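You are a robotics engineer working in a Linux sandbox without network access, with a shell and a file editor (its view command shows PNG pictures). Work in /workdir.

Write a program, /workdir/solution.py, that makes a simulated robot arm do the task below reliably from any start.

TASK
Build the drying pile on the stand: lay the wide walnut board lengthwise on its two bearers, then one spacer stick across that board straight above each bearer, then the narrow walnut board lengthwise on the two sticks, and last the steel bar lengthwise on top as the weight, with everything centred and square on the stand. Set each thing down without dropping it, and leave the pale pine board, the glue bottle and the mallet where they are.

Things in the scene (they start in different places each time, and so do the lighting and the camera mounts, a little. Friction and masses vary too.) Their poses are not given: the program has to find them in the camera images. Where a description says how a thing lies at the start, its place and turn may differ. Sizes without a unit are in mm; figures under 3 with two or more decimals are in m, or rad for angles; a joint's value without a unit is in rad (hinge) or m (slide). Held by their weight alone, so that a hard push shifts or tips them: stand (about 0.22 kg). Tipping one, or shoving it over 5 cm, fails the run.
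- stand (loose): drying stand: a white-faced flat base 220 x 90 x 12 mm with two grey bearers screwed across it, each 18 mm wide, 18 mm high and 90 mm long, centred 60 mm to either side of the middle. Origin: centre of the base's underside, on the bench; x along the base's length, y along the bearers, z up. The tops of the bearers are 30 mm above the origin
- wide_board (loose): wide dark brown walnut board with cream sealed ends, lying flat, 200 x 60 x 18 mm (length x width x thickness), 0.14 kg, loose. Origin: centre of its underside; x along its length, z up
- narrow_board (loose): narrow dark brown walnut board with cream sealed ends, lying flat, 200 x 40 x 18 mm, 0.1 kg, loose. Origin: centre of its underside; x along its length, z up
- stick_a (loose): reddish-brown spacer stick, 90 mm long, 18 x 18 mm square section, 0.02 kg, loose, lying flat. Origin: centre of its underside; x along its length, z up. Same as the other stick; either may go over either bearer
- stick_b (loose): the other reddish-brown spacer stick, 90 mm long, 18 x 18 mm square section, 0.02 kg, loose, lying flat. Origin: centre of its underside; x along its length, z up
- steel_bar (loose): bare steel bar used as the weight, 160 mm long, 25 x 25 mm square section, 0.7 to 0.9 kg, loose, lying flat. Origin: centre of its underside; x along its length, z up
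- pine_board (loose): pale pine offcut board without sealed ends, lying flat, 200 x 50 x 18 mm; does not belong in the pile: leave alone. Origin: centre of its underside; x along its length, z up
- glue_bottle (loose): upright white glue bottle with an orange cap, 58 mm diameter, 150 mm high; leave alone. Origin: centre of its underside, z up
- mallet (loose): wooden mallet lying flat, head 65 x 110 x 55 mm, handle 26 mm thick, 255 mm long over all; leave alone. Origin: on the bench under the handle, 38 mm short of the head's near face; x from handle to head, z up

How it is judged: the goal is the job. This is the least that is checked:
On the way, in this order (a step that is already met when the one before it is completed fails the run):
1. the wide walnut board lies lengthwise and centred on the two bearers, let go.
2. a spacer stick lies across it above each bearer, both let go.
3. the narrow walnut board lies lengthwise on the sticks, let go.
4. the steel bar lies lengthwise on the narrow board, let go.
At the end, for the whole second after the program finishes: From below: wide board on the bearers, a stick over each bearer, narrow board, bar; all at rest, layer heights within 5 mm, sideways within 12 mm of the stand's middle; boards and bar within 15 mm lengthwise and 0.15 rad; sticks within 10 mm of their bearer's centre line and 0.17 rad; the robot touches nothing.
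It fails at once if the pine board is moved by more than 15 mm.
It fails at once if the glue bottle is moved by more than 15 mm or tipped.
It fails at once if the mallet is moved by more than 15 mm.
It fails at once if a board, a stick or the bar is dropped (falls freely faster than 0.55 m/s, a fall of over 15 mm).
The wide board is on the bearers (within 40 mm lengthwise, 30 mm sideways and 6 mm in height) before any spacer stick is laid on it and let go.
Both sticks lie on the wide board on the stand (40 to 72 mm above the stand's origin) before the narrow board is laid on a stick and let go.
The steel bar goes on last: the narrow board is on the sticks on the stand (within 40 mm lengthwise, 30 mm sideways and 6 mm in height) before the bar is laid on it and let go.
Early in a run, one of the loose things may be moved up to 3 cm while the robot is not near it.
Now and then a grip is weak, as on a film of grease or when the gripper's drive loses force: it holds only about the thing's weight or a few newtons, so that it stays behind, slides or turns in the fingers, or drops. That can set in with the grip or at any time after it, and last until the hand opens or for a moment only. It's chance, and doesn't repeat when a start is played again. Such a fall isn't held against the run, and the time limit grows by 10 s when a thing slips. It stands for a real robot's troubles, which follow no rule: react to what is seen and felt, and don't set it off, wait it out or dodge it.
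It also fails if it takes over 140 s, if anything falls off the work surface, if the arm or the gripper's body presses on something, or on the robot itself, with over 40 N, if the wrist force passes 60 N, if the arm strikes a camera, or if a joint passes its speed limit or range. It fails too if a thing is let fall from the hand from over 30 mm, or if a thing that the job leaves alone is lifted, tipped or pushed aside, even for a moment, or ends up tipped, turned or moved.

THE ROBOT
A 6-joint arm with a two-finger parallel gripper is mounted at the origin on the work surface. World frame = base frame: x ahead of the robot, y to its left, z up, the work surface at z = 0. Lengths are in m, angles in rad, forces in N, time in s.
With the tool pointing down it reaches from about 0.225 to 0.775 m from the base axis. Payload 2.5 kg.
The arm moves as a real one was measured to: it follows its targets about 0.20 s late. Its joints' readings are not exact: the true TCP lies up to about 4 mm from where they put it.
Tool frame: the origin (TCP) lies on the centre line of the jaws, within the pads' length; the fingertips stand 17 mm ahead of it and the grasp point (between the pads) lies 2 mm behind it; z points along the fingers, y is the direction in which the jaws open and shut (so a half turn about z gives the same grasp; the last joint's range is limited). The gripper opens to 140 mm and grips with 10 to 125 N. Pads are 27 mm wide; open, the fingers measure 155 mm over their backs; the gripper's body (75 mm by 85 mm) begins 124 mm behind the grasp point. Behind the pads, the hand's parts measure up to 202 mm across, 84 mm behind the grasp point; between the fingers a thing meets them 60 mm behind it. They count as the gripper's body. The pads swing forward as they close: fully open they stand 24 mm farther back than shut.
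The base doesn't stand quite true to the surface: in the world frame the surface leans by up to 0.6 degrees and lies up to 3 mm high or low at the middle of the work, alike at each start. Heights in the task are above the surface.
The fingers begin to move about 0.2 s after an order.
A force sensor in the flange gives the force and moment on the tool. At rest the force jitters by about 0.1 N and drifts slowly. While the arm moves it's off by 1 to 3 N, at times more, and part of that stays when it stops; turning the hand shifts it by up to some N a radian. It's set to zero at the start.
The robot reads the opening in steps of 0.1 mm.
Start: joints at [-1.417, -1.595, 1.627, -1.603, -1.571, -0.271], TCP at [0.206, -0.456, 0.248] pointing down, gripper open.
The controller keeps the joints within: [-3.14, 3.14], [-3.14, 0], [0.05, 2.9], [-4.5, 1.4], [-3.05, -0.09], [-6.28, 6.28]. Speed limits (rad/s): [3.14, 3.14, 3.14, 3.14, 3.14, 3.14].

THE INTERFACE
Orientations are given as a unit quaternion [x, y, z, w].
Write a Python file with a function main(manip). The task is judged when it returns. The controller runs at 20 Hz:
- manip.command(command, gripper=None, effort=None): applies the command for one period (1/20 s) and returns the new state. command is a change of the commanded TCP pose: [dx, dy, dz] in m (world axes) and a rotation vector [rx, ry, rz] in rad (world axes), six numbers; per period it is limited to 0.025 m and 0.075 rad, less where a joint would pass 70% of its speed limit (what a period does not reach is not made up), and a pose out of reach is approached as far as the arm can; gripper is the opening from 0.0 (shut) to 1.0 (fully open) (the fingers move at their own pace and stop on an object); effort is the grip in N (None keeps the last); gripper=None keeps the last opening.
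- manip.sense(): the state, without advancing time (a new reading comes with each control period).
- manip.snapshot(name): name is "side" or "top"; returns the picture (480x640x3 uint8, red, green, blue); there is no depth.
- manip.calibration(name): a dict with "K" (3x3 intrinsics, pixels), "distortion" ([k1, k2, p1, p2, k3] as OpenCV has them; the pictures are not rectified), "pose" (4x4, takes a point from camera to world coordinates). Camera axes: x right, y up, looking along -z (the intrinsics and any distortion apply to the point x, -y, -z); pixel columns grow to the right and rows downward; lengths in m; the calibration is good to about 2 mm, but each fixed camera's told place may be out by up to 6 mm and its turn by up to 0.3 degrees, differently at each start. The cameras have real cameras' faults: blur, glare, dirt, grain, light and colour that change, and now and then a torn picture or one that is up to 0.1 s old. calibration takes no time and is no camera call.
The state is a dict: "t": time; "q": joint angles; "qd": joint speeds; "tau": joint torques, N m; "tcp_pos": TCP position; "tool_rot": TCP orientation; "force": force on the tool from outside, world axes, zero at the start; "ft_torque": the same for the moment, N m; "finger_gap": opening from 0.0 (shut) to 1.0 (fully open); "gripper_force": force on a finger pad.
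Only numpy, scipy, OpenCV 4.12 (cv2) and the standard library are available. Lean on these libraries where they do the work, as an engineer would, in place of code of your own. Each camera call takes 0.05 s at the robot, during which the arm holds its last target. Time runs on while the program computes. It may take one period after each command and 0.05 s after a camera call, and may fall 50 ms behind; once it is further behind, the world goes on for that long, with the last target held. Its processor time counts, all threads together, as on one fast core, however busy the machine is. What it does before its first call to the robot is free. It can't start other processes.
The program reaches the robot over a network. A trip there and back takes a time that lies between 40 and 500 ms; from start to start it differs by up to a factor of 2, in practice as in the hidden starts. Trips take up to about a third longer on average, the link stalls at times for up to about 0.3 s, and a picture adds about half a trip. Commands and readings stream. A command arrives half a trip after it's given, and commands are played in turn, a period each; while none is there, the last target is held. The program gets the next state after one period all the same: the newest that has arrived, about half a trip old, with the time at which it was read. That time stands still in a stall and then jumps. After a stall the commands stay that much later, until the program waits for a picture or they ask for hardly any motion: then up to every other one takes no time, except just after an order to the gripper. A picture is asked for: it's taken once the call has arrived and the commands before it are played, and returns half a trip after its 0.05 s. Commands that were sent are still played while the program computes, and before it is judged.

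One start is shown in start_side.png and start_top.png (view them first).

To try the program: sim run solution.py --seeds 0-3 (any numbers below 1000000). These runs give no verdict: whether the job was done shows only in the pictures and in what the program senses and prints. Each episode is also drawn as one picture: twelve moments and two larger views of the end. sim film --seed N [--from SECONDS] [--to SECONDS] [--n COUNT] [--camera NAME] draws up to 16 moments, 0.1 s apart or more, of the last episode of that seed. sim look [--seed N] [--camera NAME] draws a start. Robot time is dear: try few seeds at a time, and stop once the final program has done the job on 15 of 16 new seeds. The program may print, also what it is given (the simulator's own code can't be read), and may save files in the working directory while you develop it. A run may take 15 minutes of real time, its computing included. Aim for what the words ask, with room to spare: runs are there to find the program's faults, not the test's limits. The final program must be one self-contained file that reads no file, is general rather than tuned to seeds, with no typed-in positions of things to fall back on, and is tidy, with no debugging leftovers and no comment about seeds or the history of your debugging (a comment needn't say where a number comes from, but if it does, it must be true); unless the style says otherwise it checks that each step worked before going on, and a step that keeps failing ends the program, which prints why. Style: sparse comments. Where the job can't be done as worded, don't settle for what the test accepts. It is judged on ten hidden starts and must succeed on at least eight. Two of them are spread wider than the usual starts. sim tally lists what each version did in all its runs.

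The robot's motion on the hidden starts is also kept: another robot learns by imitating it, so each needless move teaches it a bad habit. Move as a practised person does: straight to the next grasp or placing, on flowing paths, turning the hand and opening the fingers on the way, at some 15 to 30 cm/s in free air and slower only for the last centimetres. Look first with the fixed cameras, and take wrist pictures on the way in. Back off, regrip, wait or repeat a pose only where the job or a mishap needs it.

View /workdir/start_side.png

View /workdir/start_top.png

```bash
cd /workdir; ls -la; sim --help; sim run --help; sim look --help; sim film --help; nproc; python3 -V
```

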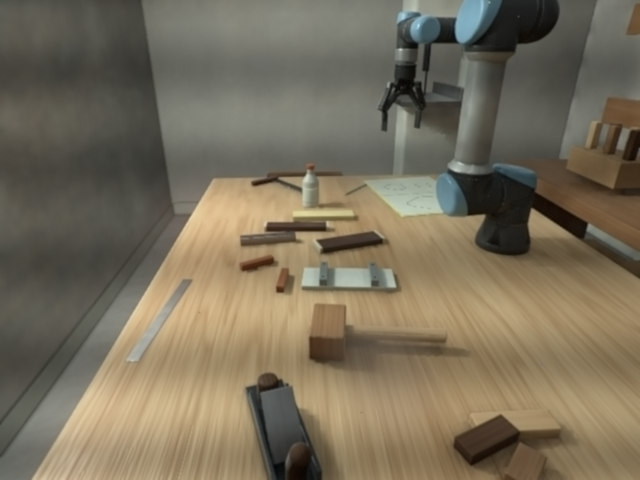

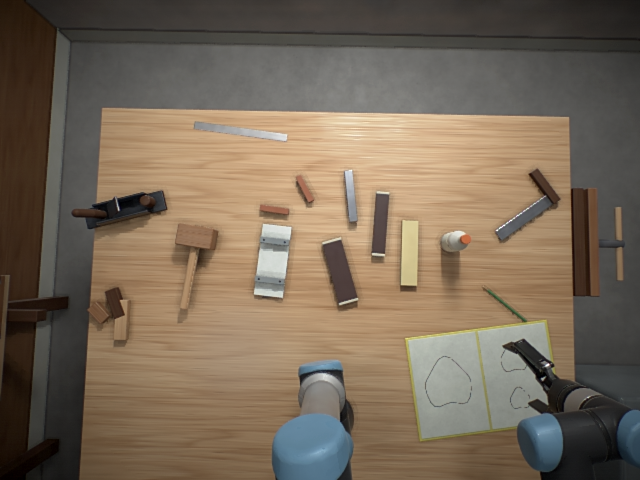

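```text
total 612
drwxr-xr-x  3 agent agent   4096 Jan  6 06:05 .
drwxr-xr-x 23 root  root    4096 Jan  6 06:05 ..
drwxr-xr-x  2 agent agent   4096 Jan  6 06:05 pics
-rw-r--r--  1 agent agent 309608 Jan  1  1970 start_side.png
-rw-r--r--  1 agent agent 301329 Jan  1  1970 start_top.png
usage: sim [-h] {run,look,film,tally} ...

positional arguments:
  {run,look,film,tally}

options:
  -h, --help            show this help message and exit
usage: sim run [-h] [--seeds SEEDS] [--film] program

positional arguments:
  program

options:
  -h, --help     show this help message and exit
  --seeds SEEDS
  --film
usage: sim look [-h] [--seed SEED] [--camera CAMERA]

options:
  -h, --help       show this help message and exit
  --seed SEED
  --camera CAMERA
usage: sim film [-h] [--seed SEED] [--from START] [--to STOP] [--n N]
                [--camera CAMERA]

options:
  -h, --help       show this help message and exit
  --seed SEED
  --from START
  --to STOP
  --n N
  --camera CAMERA
4
Python 3.13.15
```

```bash
cd /workdir; mkdir -p data; cat > probe.py <<'E'
import numpy as np, cv2, pickle, time, os
def main(manip):
    d={}
    d['s']=manip.sense()
    for n in ('top','side'):
        d['cal_'+n]=manip.calibration(n)
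        d[n]=[]
        for i in range(3):
            d[n].append(manip.snapshot(n)); print(n, manip.sense()['t'])
    k=len(os.listdir('data'))
    pickle.dump(d,open(f'data/p{k}.pkl','wb'))
    print(k,d['s'],d['cal_top'],d['cal_side'])
E
time sim run probe.py --seeds 0-1; ls data pics; sim tally
```

```bash
cd /workdir; time sim look --seed 2; sim look --seed 3 --camera top; ls pics; python3 -c "import cv2,scipy,numpy;print(cv2.__version__)"; pip list 2>/dev/null
```

```text
seed 0: ran (2.01 s)
  peaks (forces smoothed over 0.04 s; joint_speed as a share of its limit): {'wrist_N': 0.03, 'joint_speed': 0.0}
  printed:
    top 0.0917
    top 0.2167
    top 0.35
    side 0.4667
    side 0.5833
    side 0.6917
    1 {'t': 0.0, 'q': array([-1.417308, -1.5945  ,  1.6272  , -1.6035  , -1.5708  , -0.271308]), 'qd': array([ 7.91461188e-04, -8.03186653e-04, -2.08489208e-03, -2.05430972e-04,
           -1.72419749e-03, -1.11068105e-05]), 'tau': array([ 1.03629788e-01, -2.25050288e+01, -2.37095304e+01, -2.66543991e+00,
            7.71397660e-03,  9.34194509e-03]), 'tcp_pos': array([ 0.20607168, -0.45556874,  0.24819886]), 'tool_rot': array([ 8.40278293e-01, -5.42155320e-01, -1.52920876e-07,  2.59284266e-06]), 'force': array([0., 0., 0.]), 'ft_torque': array([-7.17702453e-05, -1.00983028e-03,  6.10856838e-04]), 'gripper_force': 0.0, 'finger_gap': 1.0004285714285712} {'K': array([[381.9,   0. , 325.7],
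           [  0. , 381.9, 241.8],
           [  0. ,   0. ,   1. ]]), 'distortion': array([0., 0., 0., 0., 0.]), 'pose': array([[-0.0073437 ,  0.99607072, -0.08825639,  0.43897402],
           [-0.99995918, -0.00685033,  0.00589173,  0.02240648],
           [ 0.005264  ,  0.08829606,  0.99608037,  1.17379932],
           [ 0.        ,  0.        ,  0.        ,  1.        ]])} {'K': array([[422.92,   0.  , 319.5 ],
           [  0.  , 422.92, 239.5 ],
           [  0.  ,   0.  ,   1.  ]]), 'distortion': array([-0.05,  0.06,  0.  ,  0.  ,  0.  ]), 'pose': array([[-9.98761265e-01, -3.58278187e-04,  4.97574893e-02,
             5.99092901e-01],
           [ 4.57623679e-02, -3.99262242e-01,  9.15693981e-01,
             1.06704658e+00],
           [ 1.95382136e-02,  9.16836699e-01,  3.98784058e-01,
             4.92040985e-01],
           [ 0.00000000e+00,  0.00000000e+00,  0.00000000e+00,
             1.00000000e+00]])}
seed 1: ran (2.18 s)
  peaks (forces smoothed over 0.04 s; joint_speed as a share of its limit): {'wrist_N': 0.03, 'joint_speed': 0.0}
  printed:
    top 0.1083
    top 0.2583
    top 0.4
    side 0.55
    side 0.6917
    side 0.8417
    0 {'t': 0.0, 'q': array([-1.417296, -1.5945  ,  1.6272  , -1.6035  , -1.5708  , -0.271296]), 'qd': array([-0.00064038,  0.00020616, -0.0017795 ,  0.00057015,  0.00226018,
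            0.00179555]), 'tau': array([ 1.08674884e-01, -2.25355365e+01, -2.36980157e+01, -2.66198489e+00,
            3.34226616e-02,  2.17010498e-02]), 'tcp_pos': array([ 0.20607714, -0.45556627,  0.24819886]), 'tool_rot': array([ 8.40278293e-01, -5.42155320e-01, -1.52889761e-07,  2.59284450e-06]), 'force': array([0., 0., 0.]), 'ft_torque': array([0.01170451, 0.00780255, 0.00441039]), 'gripper_force': 0.0, 'finger_gap': 1.0004285714285712} {'K': array([[381.9,   0. , 325.7],
           [  0. , 381.9, 241.8],
           [  0. ,   0. ,   1. ]]), 'distortion': array([0., 0., 0., 0., 0.]), 'pose': array([[-2.01061203e-02,  9.94997028e-01, -9.78604051e-02,
             4.21491241e-01],
           [-9.99797731e-01, -1.99615163e-02,  2.45660143e-03,
             3.30464438e-02],
           [ 4.90869051e-04,  9.78900037e-02,  9.95197119e-01,
             1.19484407e+00],
           [ 0.00000000e+00,  0.00000000e+00,  0.00000000e+00,
             1.00000000e+00]])} {'K': array([[422.92,   0.  , 319.5 ],
           [  0.  , 422.92, 239.5 ],
           [  0.  ,   0.  ,   1.  ]]), 'distortion': array([-0.05,  0.06,  0.  ,  0.  ,  0.  ]), 'pose': array([[-0.9975476 , -0.04531278,  0.05334351,  0.59867549],
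           [ 0.06715829, -0.40503719,  0.91183038,  1.08142158],
           [-0.01971147,  0.91317667,  0.40708701,  0.50641384],
           [ 0.        ,  0.        ,  0.        ,  1.        ]])}
2 run
data:
p0.pkl
p1.pkl

pics:
version 1, probe.py: 2 runs, on seeds 0-1; peak wrist force 0 N, highest fall 0 mm, largest shift of a thing to be left alone 0 mm
The program as it stands hasn't run.

real	0m11.709s
user	0m0.059s
sys	0m0.039s
```

```text
picture: /workdir/pics/look_1.png
picture: /workdir/pics/look_2.png
look_1.png
look_2.png
4.12.0

real	0m4.943s
user	0m0.040s
sys	0m0.027s
```

View /workdir/pics/look_1.png

View /workdir/pics/look_2.png

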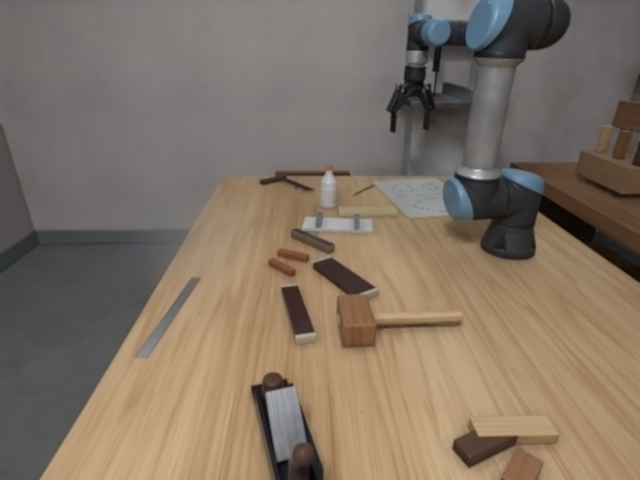

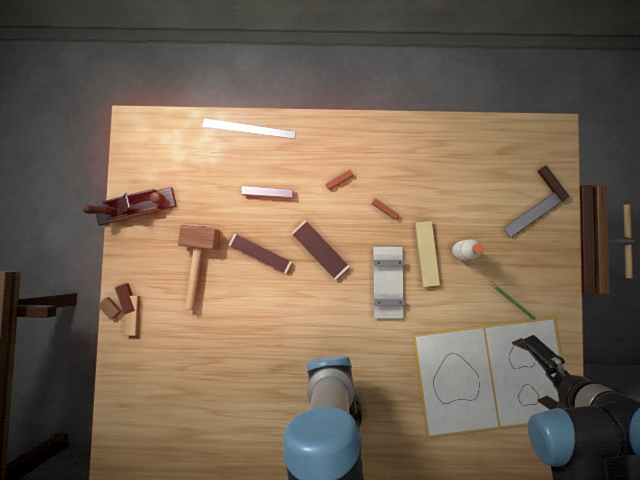

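```bash
cd /workdir; rm data/*; cat > probe.py <<'E'
import numpy as np, pickle
def main(manip):
    d={}
    d['s']=manip.sense()
    for n in ('top','side'):
        d['cal_'+n]=manip.calibration(n)
        d[n]=[manip.snapshot(n) for i in range(2)]
    k='%06d'%int(d['cal_top']['pose'][0,3]*1e6)
    pickle.dump(d,open(f'data/p{k}.pkl','wb'))
    print(k,manip.sense()['t'])
E
sim run probe.py --seeds 0-19 | grep -v -e peaks -e printed | paste - - | tee seeds.txt
python3 - <<'E'
import re,os
for l in open('seeds.txt'):
    m=re.match(r'seed (\d+).*\s(\d{6}) ',l)
    os.rename(f'data/p{m[2]}.pkl',f'data/s{m[1]}.pkl')
import pickle,cv2,numpy as np
T=[pickle.load(open(f'data/s{i}.pkl','rb')) for i in range(20)]
for k in range(2):
    ims=[cv2.resize(d['top'][0][110:360,140:520,::-1],None,fx=1.3,fy=1.3,interpolation=cv2.INTER_CUBIC) for d in T[k*10:k*10+10]]
    ims+=[ims[0]*0]*2
    cv2.imwrite(f'pics/m{k}.png',np.vstack([np.hstack(ims[i*3:i*3+3]) for i in range(4)]))
E
```

View /workdir/pics/m0.png

View /workdir/pics/m1.png

```text
seed 0: ran (1.78 s)	    438974 0.4667
seed 1: ran (1.87 s)	    421491 0.55
seed 2: ran (1.95 s)	    432926 0.6167
seed 3: ran (1.77 s)	    445957 0.45
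seed 4: ran (1.88 s)	    422551 0.55
seed 5: ran (1.76 s)	    431434 0.4333
seed 6: ran (1.78 s)	    458603 0.4667
seed 7: ran (1.82 s)	    418269 0.4917
seed 8: ran (1.78 s)	    453439 0.4667
seed 9: ran (1.81 s)	    431862 0.4833
seed 10: ran (1.92 s)	    458309 0.5833
seed 11: ran (1.76 s)	    428464 0.4417
seed 12: ran (1.78 s)	    441071 0.4583
seed 13: ran (1.86 s)	    455785 0.5333
seed 14: ran (1.93 s)	    452643 0.5917
seed 15: ran (1.83 s)	    428915 0.5083
seed 16: ran (1.89 s)	    432403 0.5583
seed 17: ran (1.75 s)	    459492 0.4333
seed 18: ran (1.76 s)	    442149 0.4417
seed 19: ran (1.91 s)	    455063 0.5917
20 run	
Traceback (most recent call last):
  File "<stdin>", line 4, in <module>
TypeError: 'NoneType' object is not subscriptable
```

```text
The path /workdir/pics/m0.png does not exist. Please provide a valid path.
```

```text
The path /workdir/pics/m1.png does not exist. Please provide a valid path.
```

```bash
cd /workdir; python3 - <<'E'
import pickle,cv2,numpy as np
T=[pickle.load(open(f'data/s{i}.pkl','rb')) for i in range(20)]
for k in range(2):
    ims=[cv2.resize(d['top'][0][110:360,140:520,::-1],None,fx=1.3,fy=1.3,interpolation=cv2.INTER_CUBIC) for d in T[k*10:k*10+10]]
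    ims+=[ims[0]*0]*2
    cv2.imwrite(f'pics/m{k}.png',np.vstack([np.hstack(ims[i*3:i*3+3]) for i in range(4)]))
ims=[d['side'][0][140:380,190:520,::-1] for d in T]
cv2.imwrite(f'pics/m2.png',np.vstack([np.hstack(ims[i*4:i*4+4]) for i in range(5)]))
E
```

View /workdir/pics/m0.png

View /workdir/pics/m1.png

View /workdir/pics/m2.png

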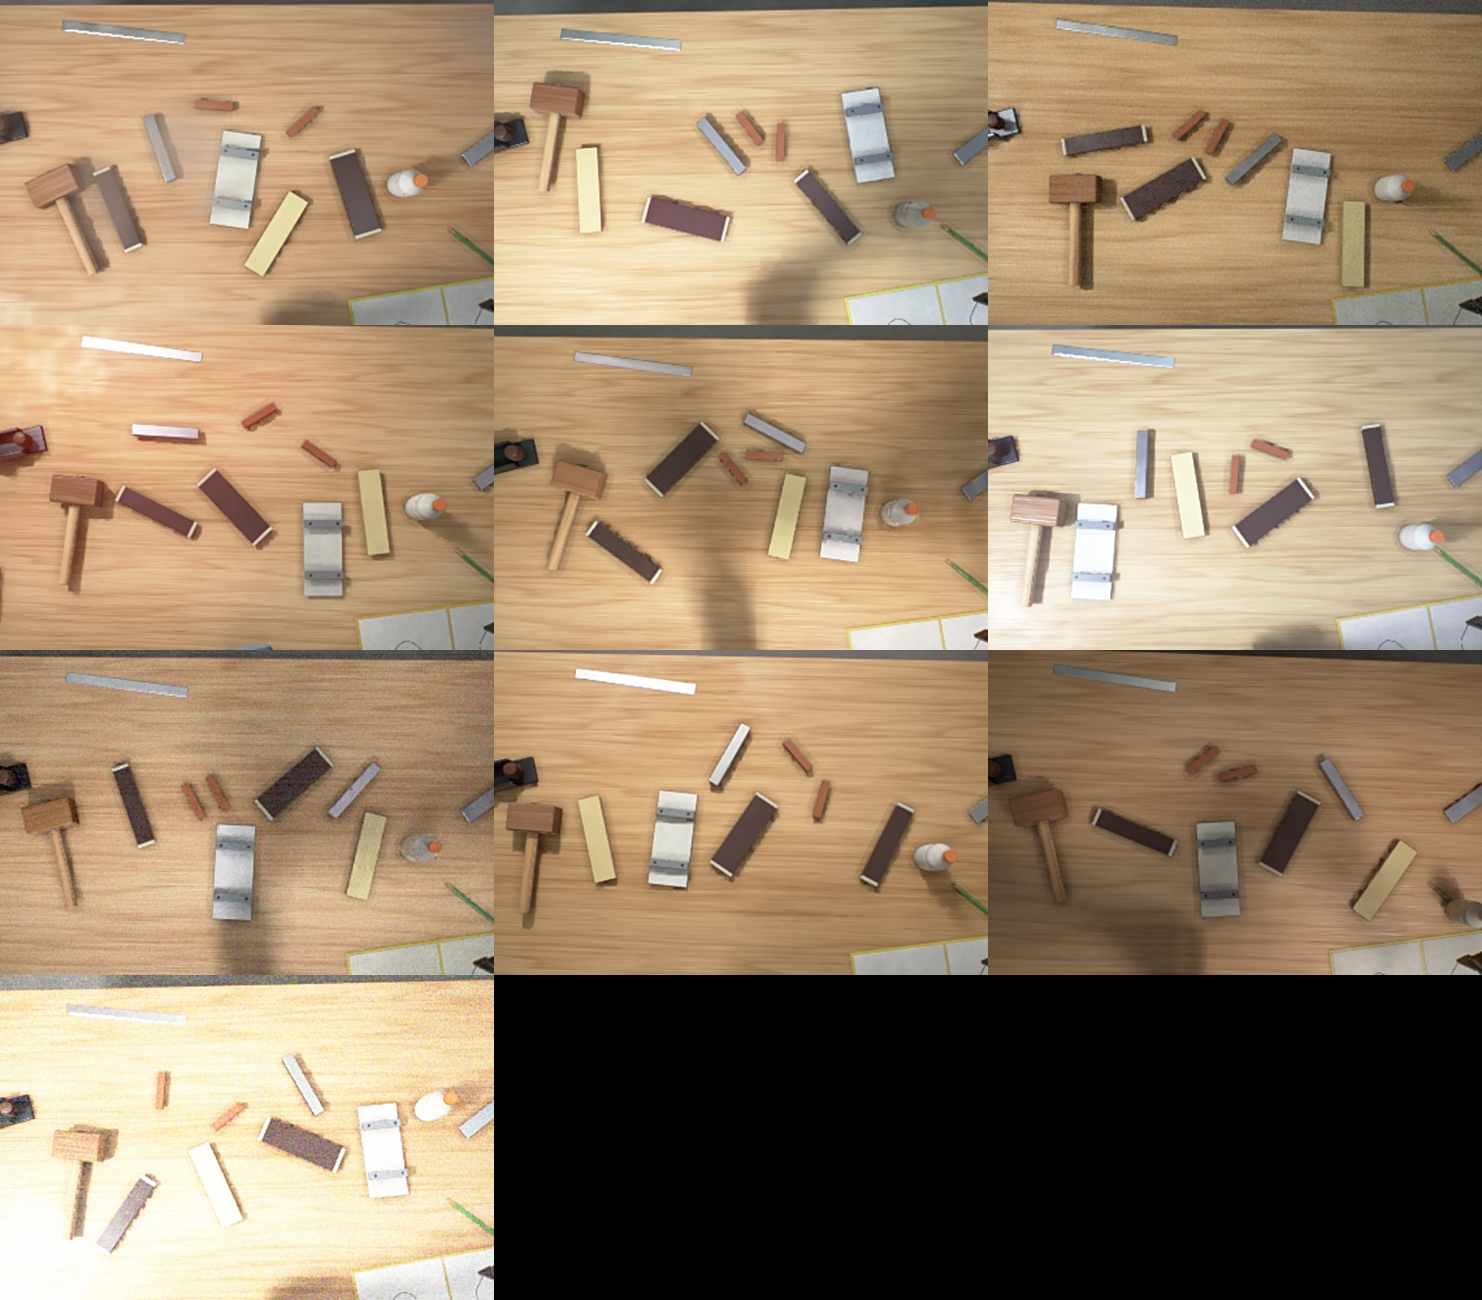

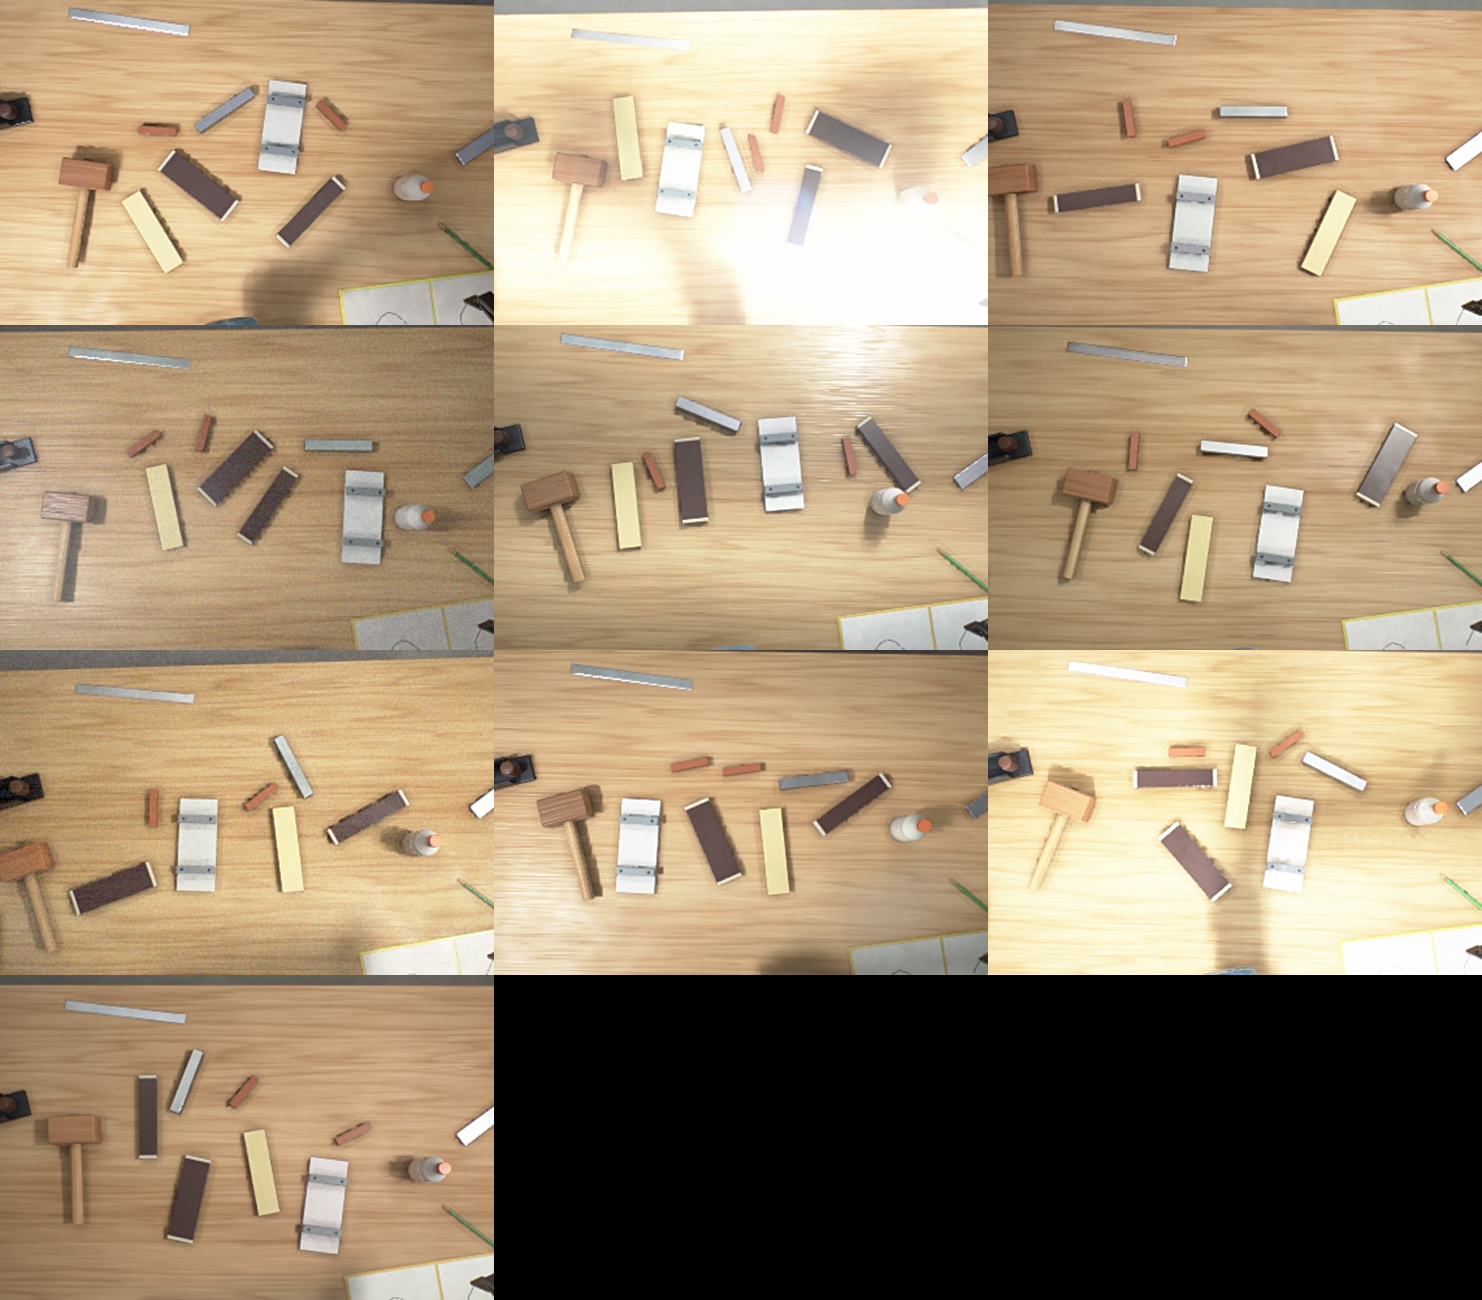

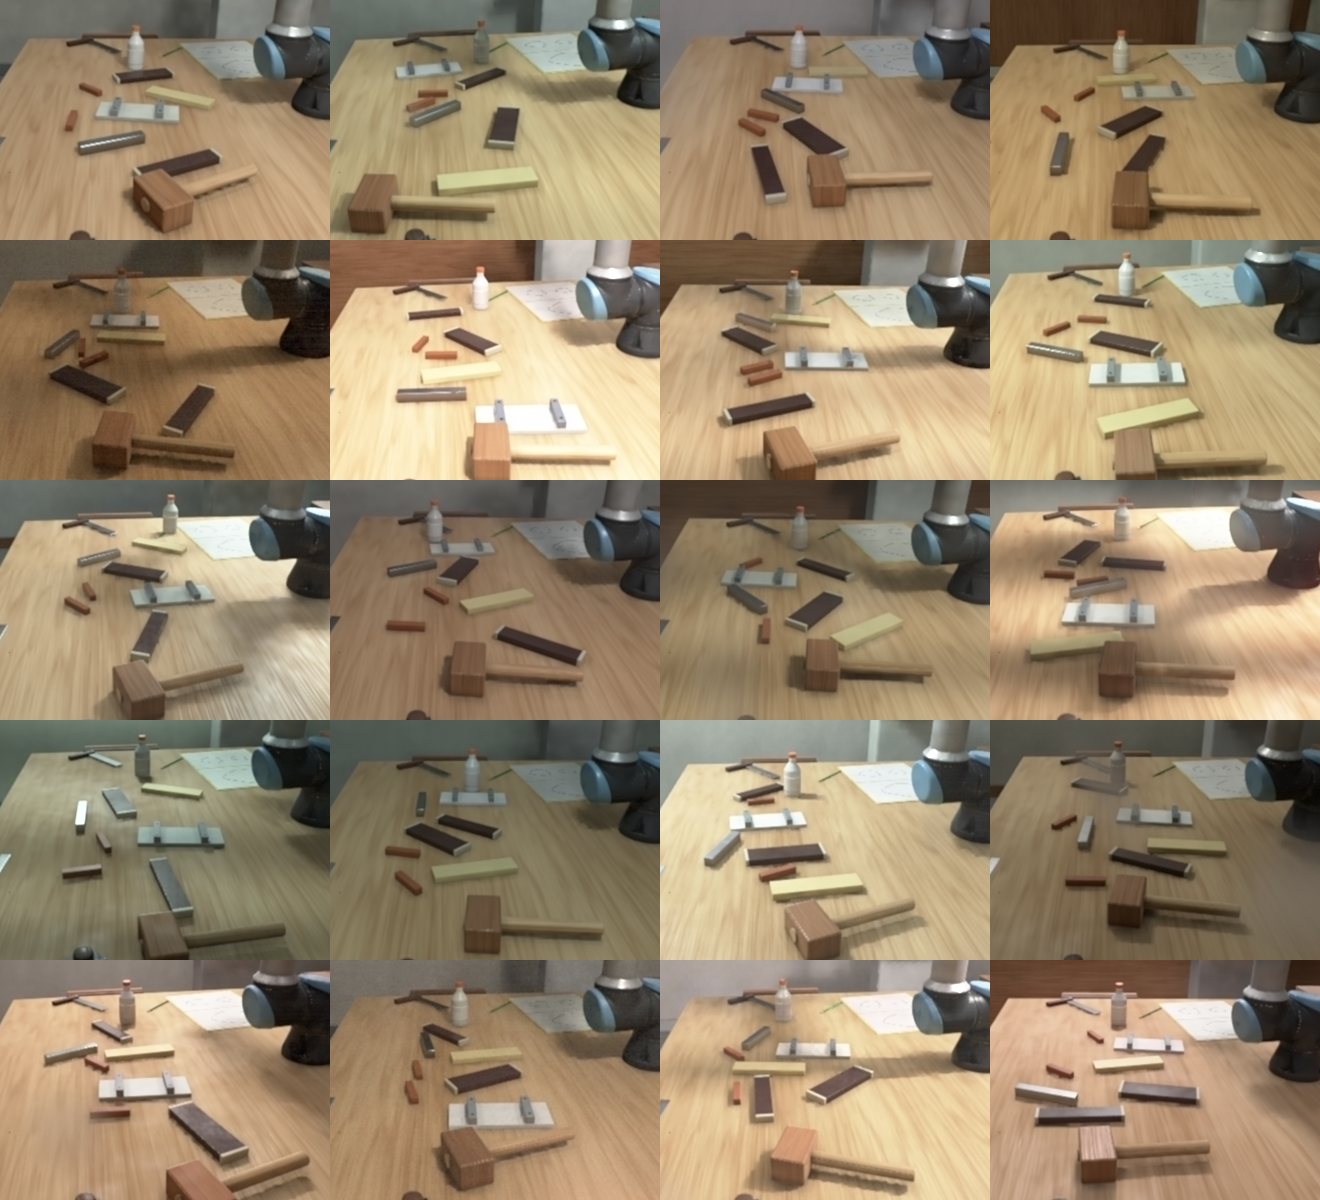

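```bash
cd /workdir; python3 - <<'E'
import pickle,cv2,numpy as np
T=[pickle.load(open(f'data/s{i}.pkl','rb')) for i in range(20)]
ims=[cv2.resize(T[i]['top'][j][150:320,170:480,::-1],None,fx=2.8,fy=2.8,interpolation=cv2.INTER_CUBIC) for i,j in ((9,0),(11,0),(4,0),(6,0),(7,0),(14,0))]
cv2.imwrite(f'pics/m0.png',np.vstack([np.hstack(ims[i*2:i*2+2]) for i in range(3)]))
for d in T: print(d['cal_top']['pose'][:3,3].round(3),d['cal_side']['pose'][:3,3].round(3),d['cal_top']['K'][0],d['s']['tcp_pos'].round(4),[round(float(i.mean()),1) for i in d['top']])
E
```

View /workdir/pics/m0.png

```text
[0.439 0.022 1.174] [0.599 1.067 0.492] [381.9   0.  325.7] [ 0.2061 -0.4556  0.2482] [112.8, 118.2]
[0.421 0.033 1.195] [0.599 1.081 0.506] [381.9   0.  325.7] [ 0.2061 -0.4556  0.2482] [124.0, 114.9]
[0.433 0.05  1.2  ] [0.595 1.085 0.528] [381.9   0.  325.7] [ 0.2061 -0.4556  0.2482] [92.6, 93.4]
[0.446 0.033 1.201] [0.579 1.091 0.493] [381.9   0.  325.7] [ 0.2061 -0.4556  0.2482] [105.2, 103.1]
[0.423 0.02  1.198] [0.614 1.054 0.521] [381.9   0.  325.7] [ 0.2061 -0.4556  0.2482] [107.9, 103.1]
[0.431 0.045 1.186] [0.582 1.078 0.512] [381.9   0.  325.7] [ 0.2061 -0.4556  0.2482] [137.3, 136.2]
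[0.459 0.019 1.188] [0.599 1.068 0.505] [381.9   0.  325.7] [ 0.2061 -0.4556  0.2482] [107.4, 105.8]
[0.418 0.024 1.179] [0.581 1.063 0.513] [381.9   0.  325.7] [ 0.2061 -0.4556  0.2482] [106.1, 111.2]
[0.453 0.041 1.191] [0.614 1.069 0.531] [381.9   0.  325.7] [ 0.2061 -0.4556  0.2482] [72.4, 73.0]
[0.432 0.032 1.2  ] [0.612 1.084 0.515] [381.9   0.  325.7] [ 0.2061 -0.4556  0.2482] [168.4, 161.6]
[0.458 0.023 1.205] [0.616 1.086 0.531] [381.9   0.  325.7] [ 0.2061 -0.4556  0.2482] [115.1, 115.1]
[0.428 0.025 1.205] [0.606 1.065 0.535] [381.9   0.  325.7] [ 0.2061 -0.4556  0.2482] [188.0, 191.0]
[0.441 0.04  1.188] [0.582 1.086 0.524] [381.9   0.  325.7] [ 0.2061 -0.4556  0.2482] [122.2, 122.2]
[0.456 0.03  1.201] [0.586 1.074 0.523] [381.9   0.  325.7] [ 0.2061 -0.4556  0.2482] [98.5, 99.5]
[0.453 0.033 1.192] [0.59  1.064 0.51 ] [381.9   0.  325.7] [ 0.2061 -0.4556  0.2482] [116.1, 115.9]
[0.429 0.037 1.2  ] [0.594 1.079 0.522] [381.9   0.  325.7] [ 0.2061 -0.4556  0.2482] [108.6, 110.0]
[0.432 0.01  1.197] [0.616 1.056 0.498] [381.9   0.  325.7] [ 0.2061 -0.4556  0.2482] [119.8, 118.1]
[0.459 0.045 1.185] [0.594 1.059 0.495] [381.9   0.  325.7] [ 0.2061 -0.4556  0.2482] [115.6, 115.2]
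[0.442 0.016 1.198] [0.588 1.077 0.526] [381.9   0.  325.7] [ 0.2061 -0.4556  0.2482] [169.0, 169.1]
[0.455 0.025 1.194] [0.597 1.067 0.517] [381.9   0.  325.7] [ 0.2061 -0.4556  0.2482] [99.7, 97.8]
```

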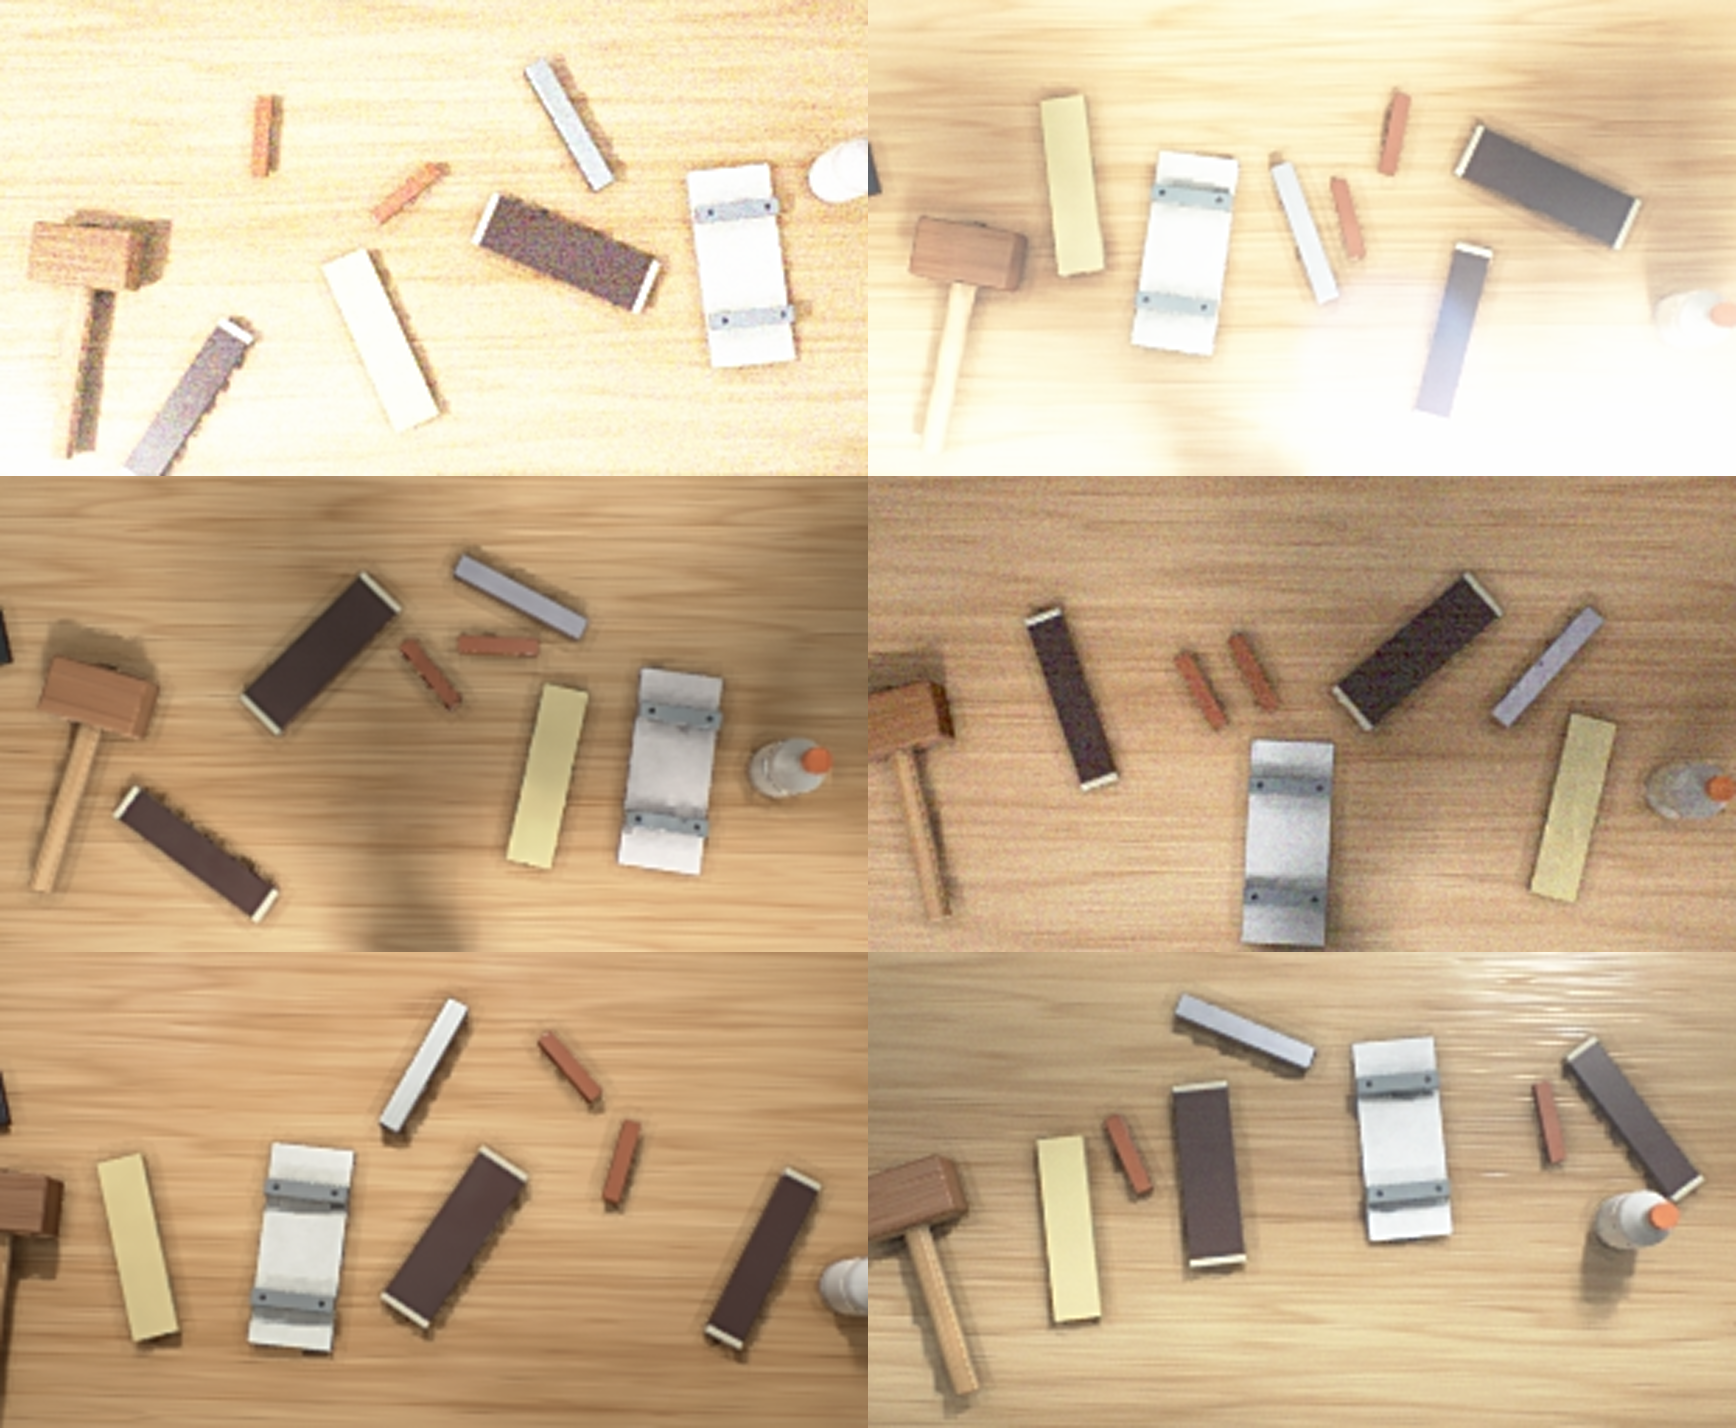

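```bash
cd /workdir; cat > probe2.py <<'E'
import numpy as np, pickle
from scipy.spatial.transform import Rotation as R
def main(m):
    s=m.sense(); P=s['tcp_pos'].copy(); Q=R.from_quat(s['tool_rot']); log=[]; pics=[]
    cal={n:m.calibration(n) for n in('top','side')}
    def step(p,q=None,g=None,e=None):
        nonlocal P,Q
        q=Q if q is None else q
        s=m.command(np.r_[p-P,(q*Q.inv()).as_rotvec()],g,e); P=p.copy();Q=q
        log.append((P.copy(),g,s)); return s
    def go(p,yaw,g=None,v=.25):
        p=np.array(p,float);p0=P.copy();q0=Q;q1=R.from_euler('z',yaw)*R.from_euler('x',np.pi);rv=(q1*q0.inv()).as_rotvec()
        n=int(max(np.linalg.norm(p-p0)/v,np.linalg.norm(rv)/.9,.4)*20)+1
        for i in range(1,n+1):
            u=(1-np.cos(np.pi*i/n))/2; step(p0+(p-p0)*u,R.from_rotvec(rv*u)*q0,g)
    def hold(n,g=None):
        for i in range(n): s=step(P,None,g)
        return s
    def pic():
        pics.append((m.snapshot('top'),m.snapshot('side'),m.sense()))
    def touch(x,y,yaw):
        go([x,y,.12],yaw);go([x,y,.028],yaw);f0=hold(8)['force'][2]
        while P[2]>.005:
            s=step(P-[0,0,.0004])
            if s['force'][2]-f0>4:break
        print('touch',x,y,s['tcp_pos'],s['force'][2]-f0,P[2]); s=hold(6);print('   rest',s['tcp_pos'],s['force'][2]-f0)
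        pic();go([x,y,.12],yaw)
    pic()
    go([.30,-.2,.2],0);hold(6);pic()
    hold(25,.6);pic();hold(25,.3);pic();hold(20,0)
    for x,y,a in((.31,-.25,0),(.31,.22,0),(.72,.2,0),(.55,.07,1.5),(.70,-.27,0)): touch(x,y,a)
    hold(30,1.)
    pickle.dump((log,pics,cal),open('data/t%d.pkl'%int(cal['top']['pose'][0,3]*1e6),'wb'))
E
python3 - <<'E'
import pickle,numpy as np,cv2
ims=[]
for s in (0,7,17,19):
    d=pickle.load(open(f'data/s{s}.pkl','rb'));c=d['cal_top'];im=d['top'][0][:,:,::-1].copy()
    for x,y in((.31,-.25),(.31,.22),(.72,.2),(.55,.07),(.70,-.27)):
        p=np.linalg.inv(c['pose'])@[x,y,0,1];u=c['K']@[p[0],-p[1],-p[2]];cv2.circle(im,tuple(int(v) for v in u[:2]/u[2]),8,(255,0,0))
    ims.append(im)
cv2.imwrite('pics/m0.png',np.vstack([np.hstack(ims[:2]),np.hstack(ims[2:])]))
E
```

View /workdir/pics/m0.png

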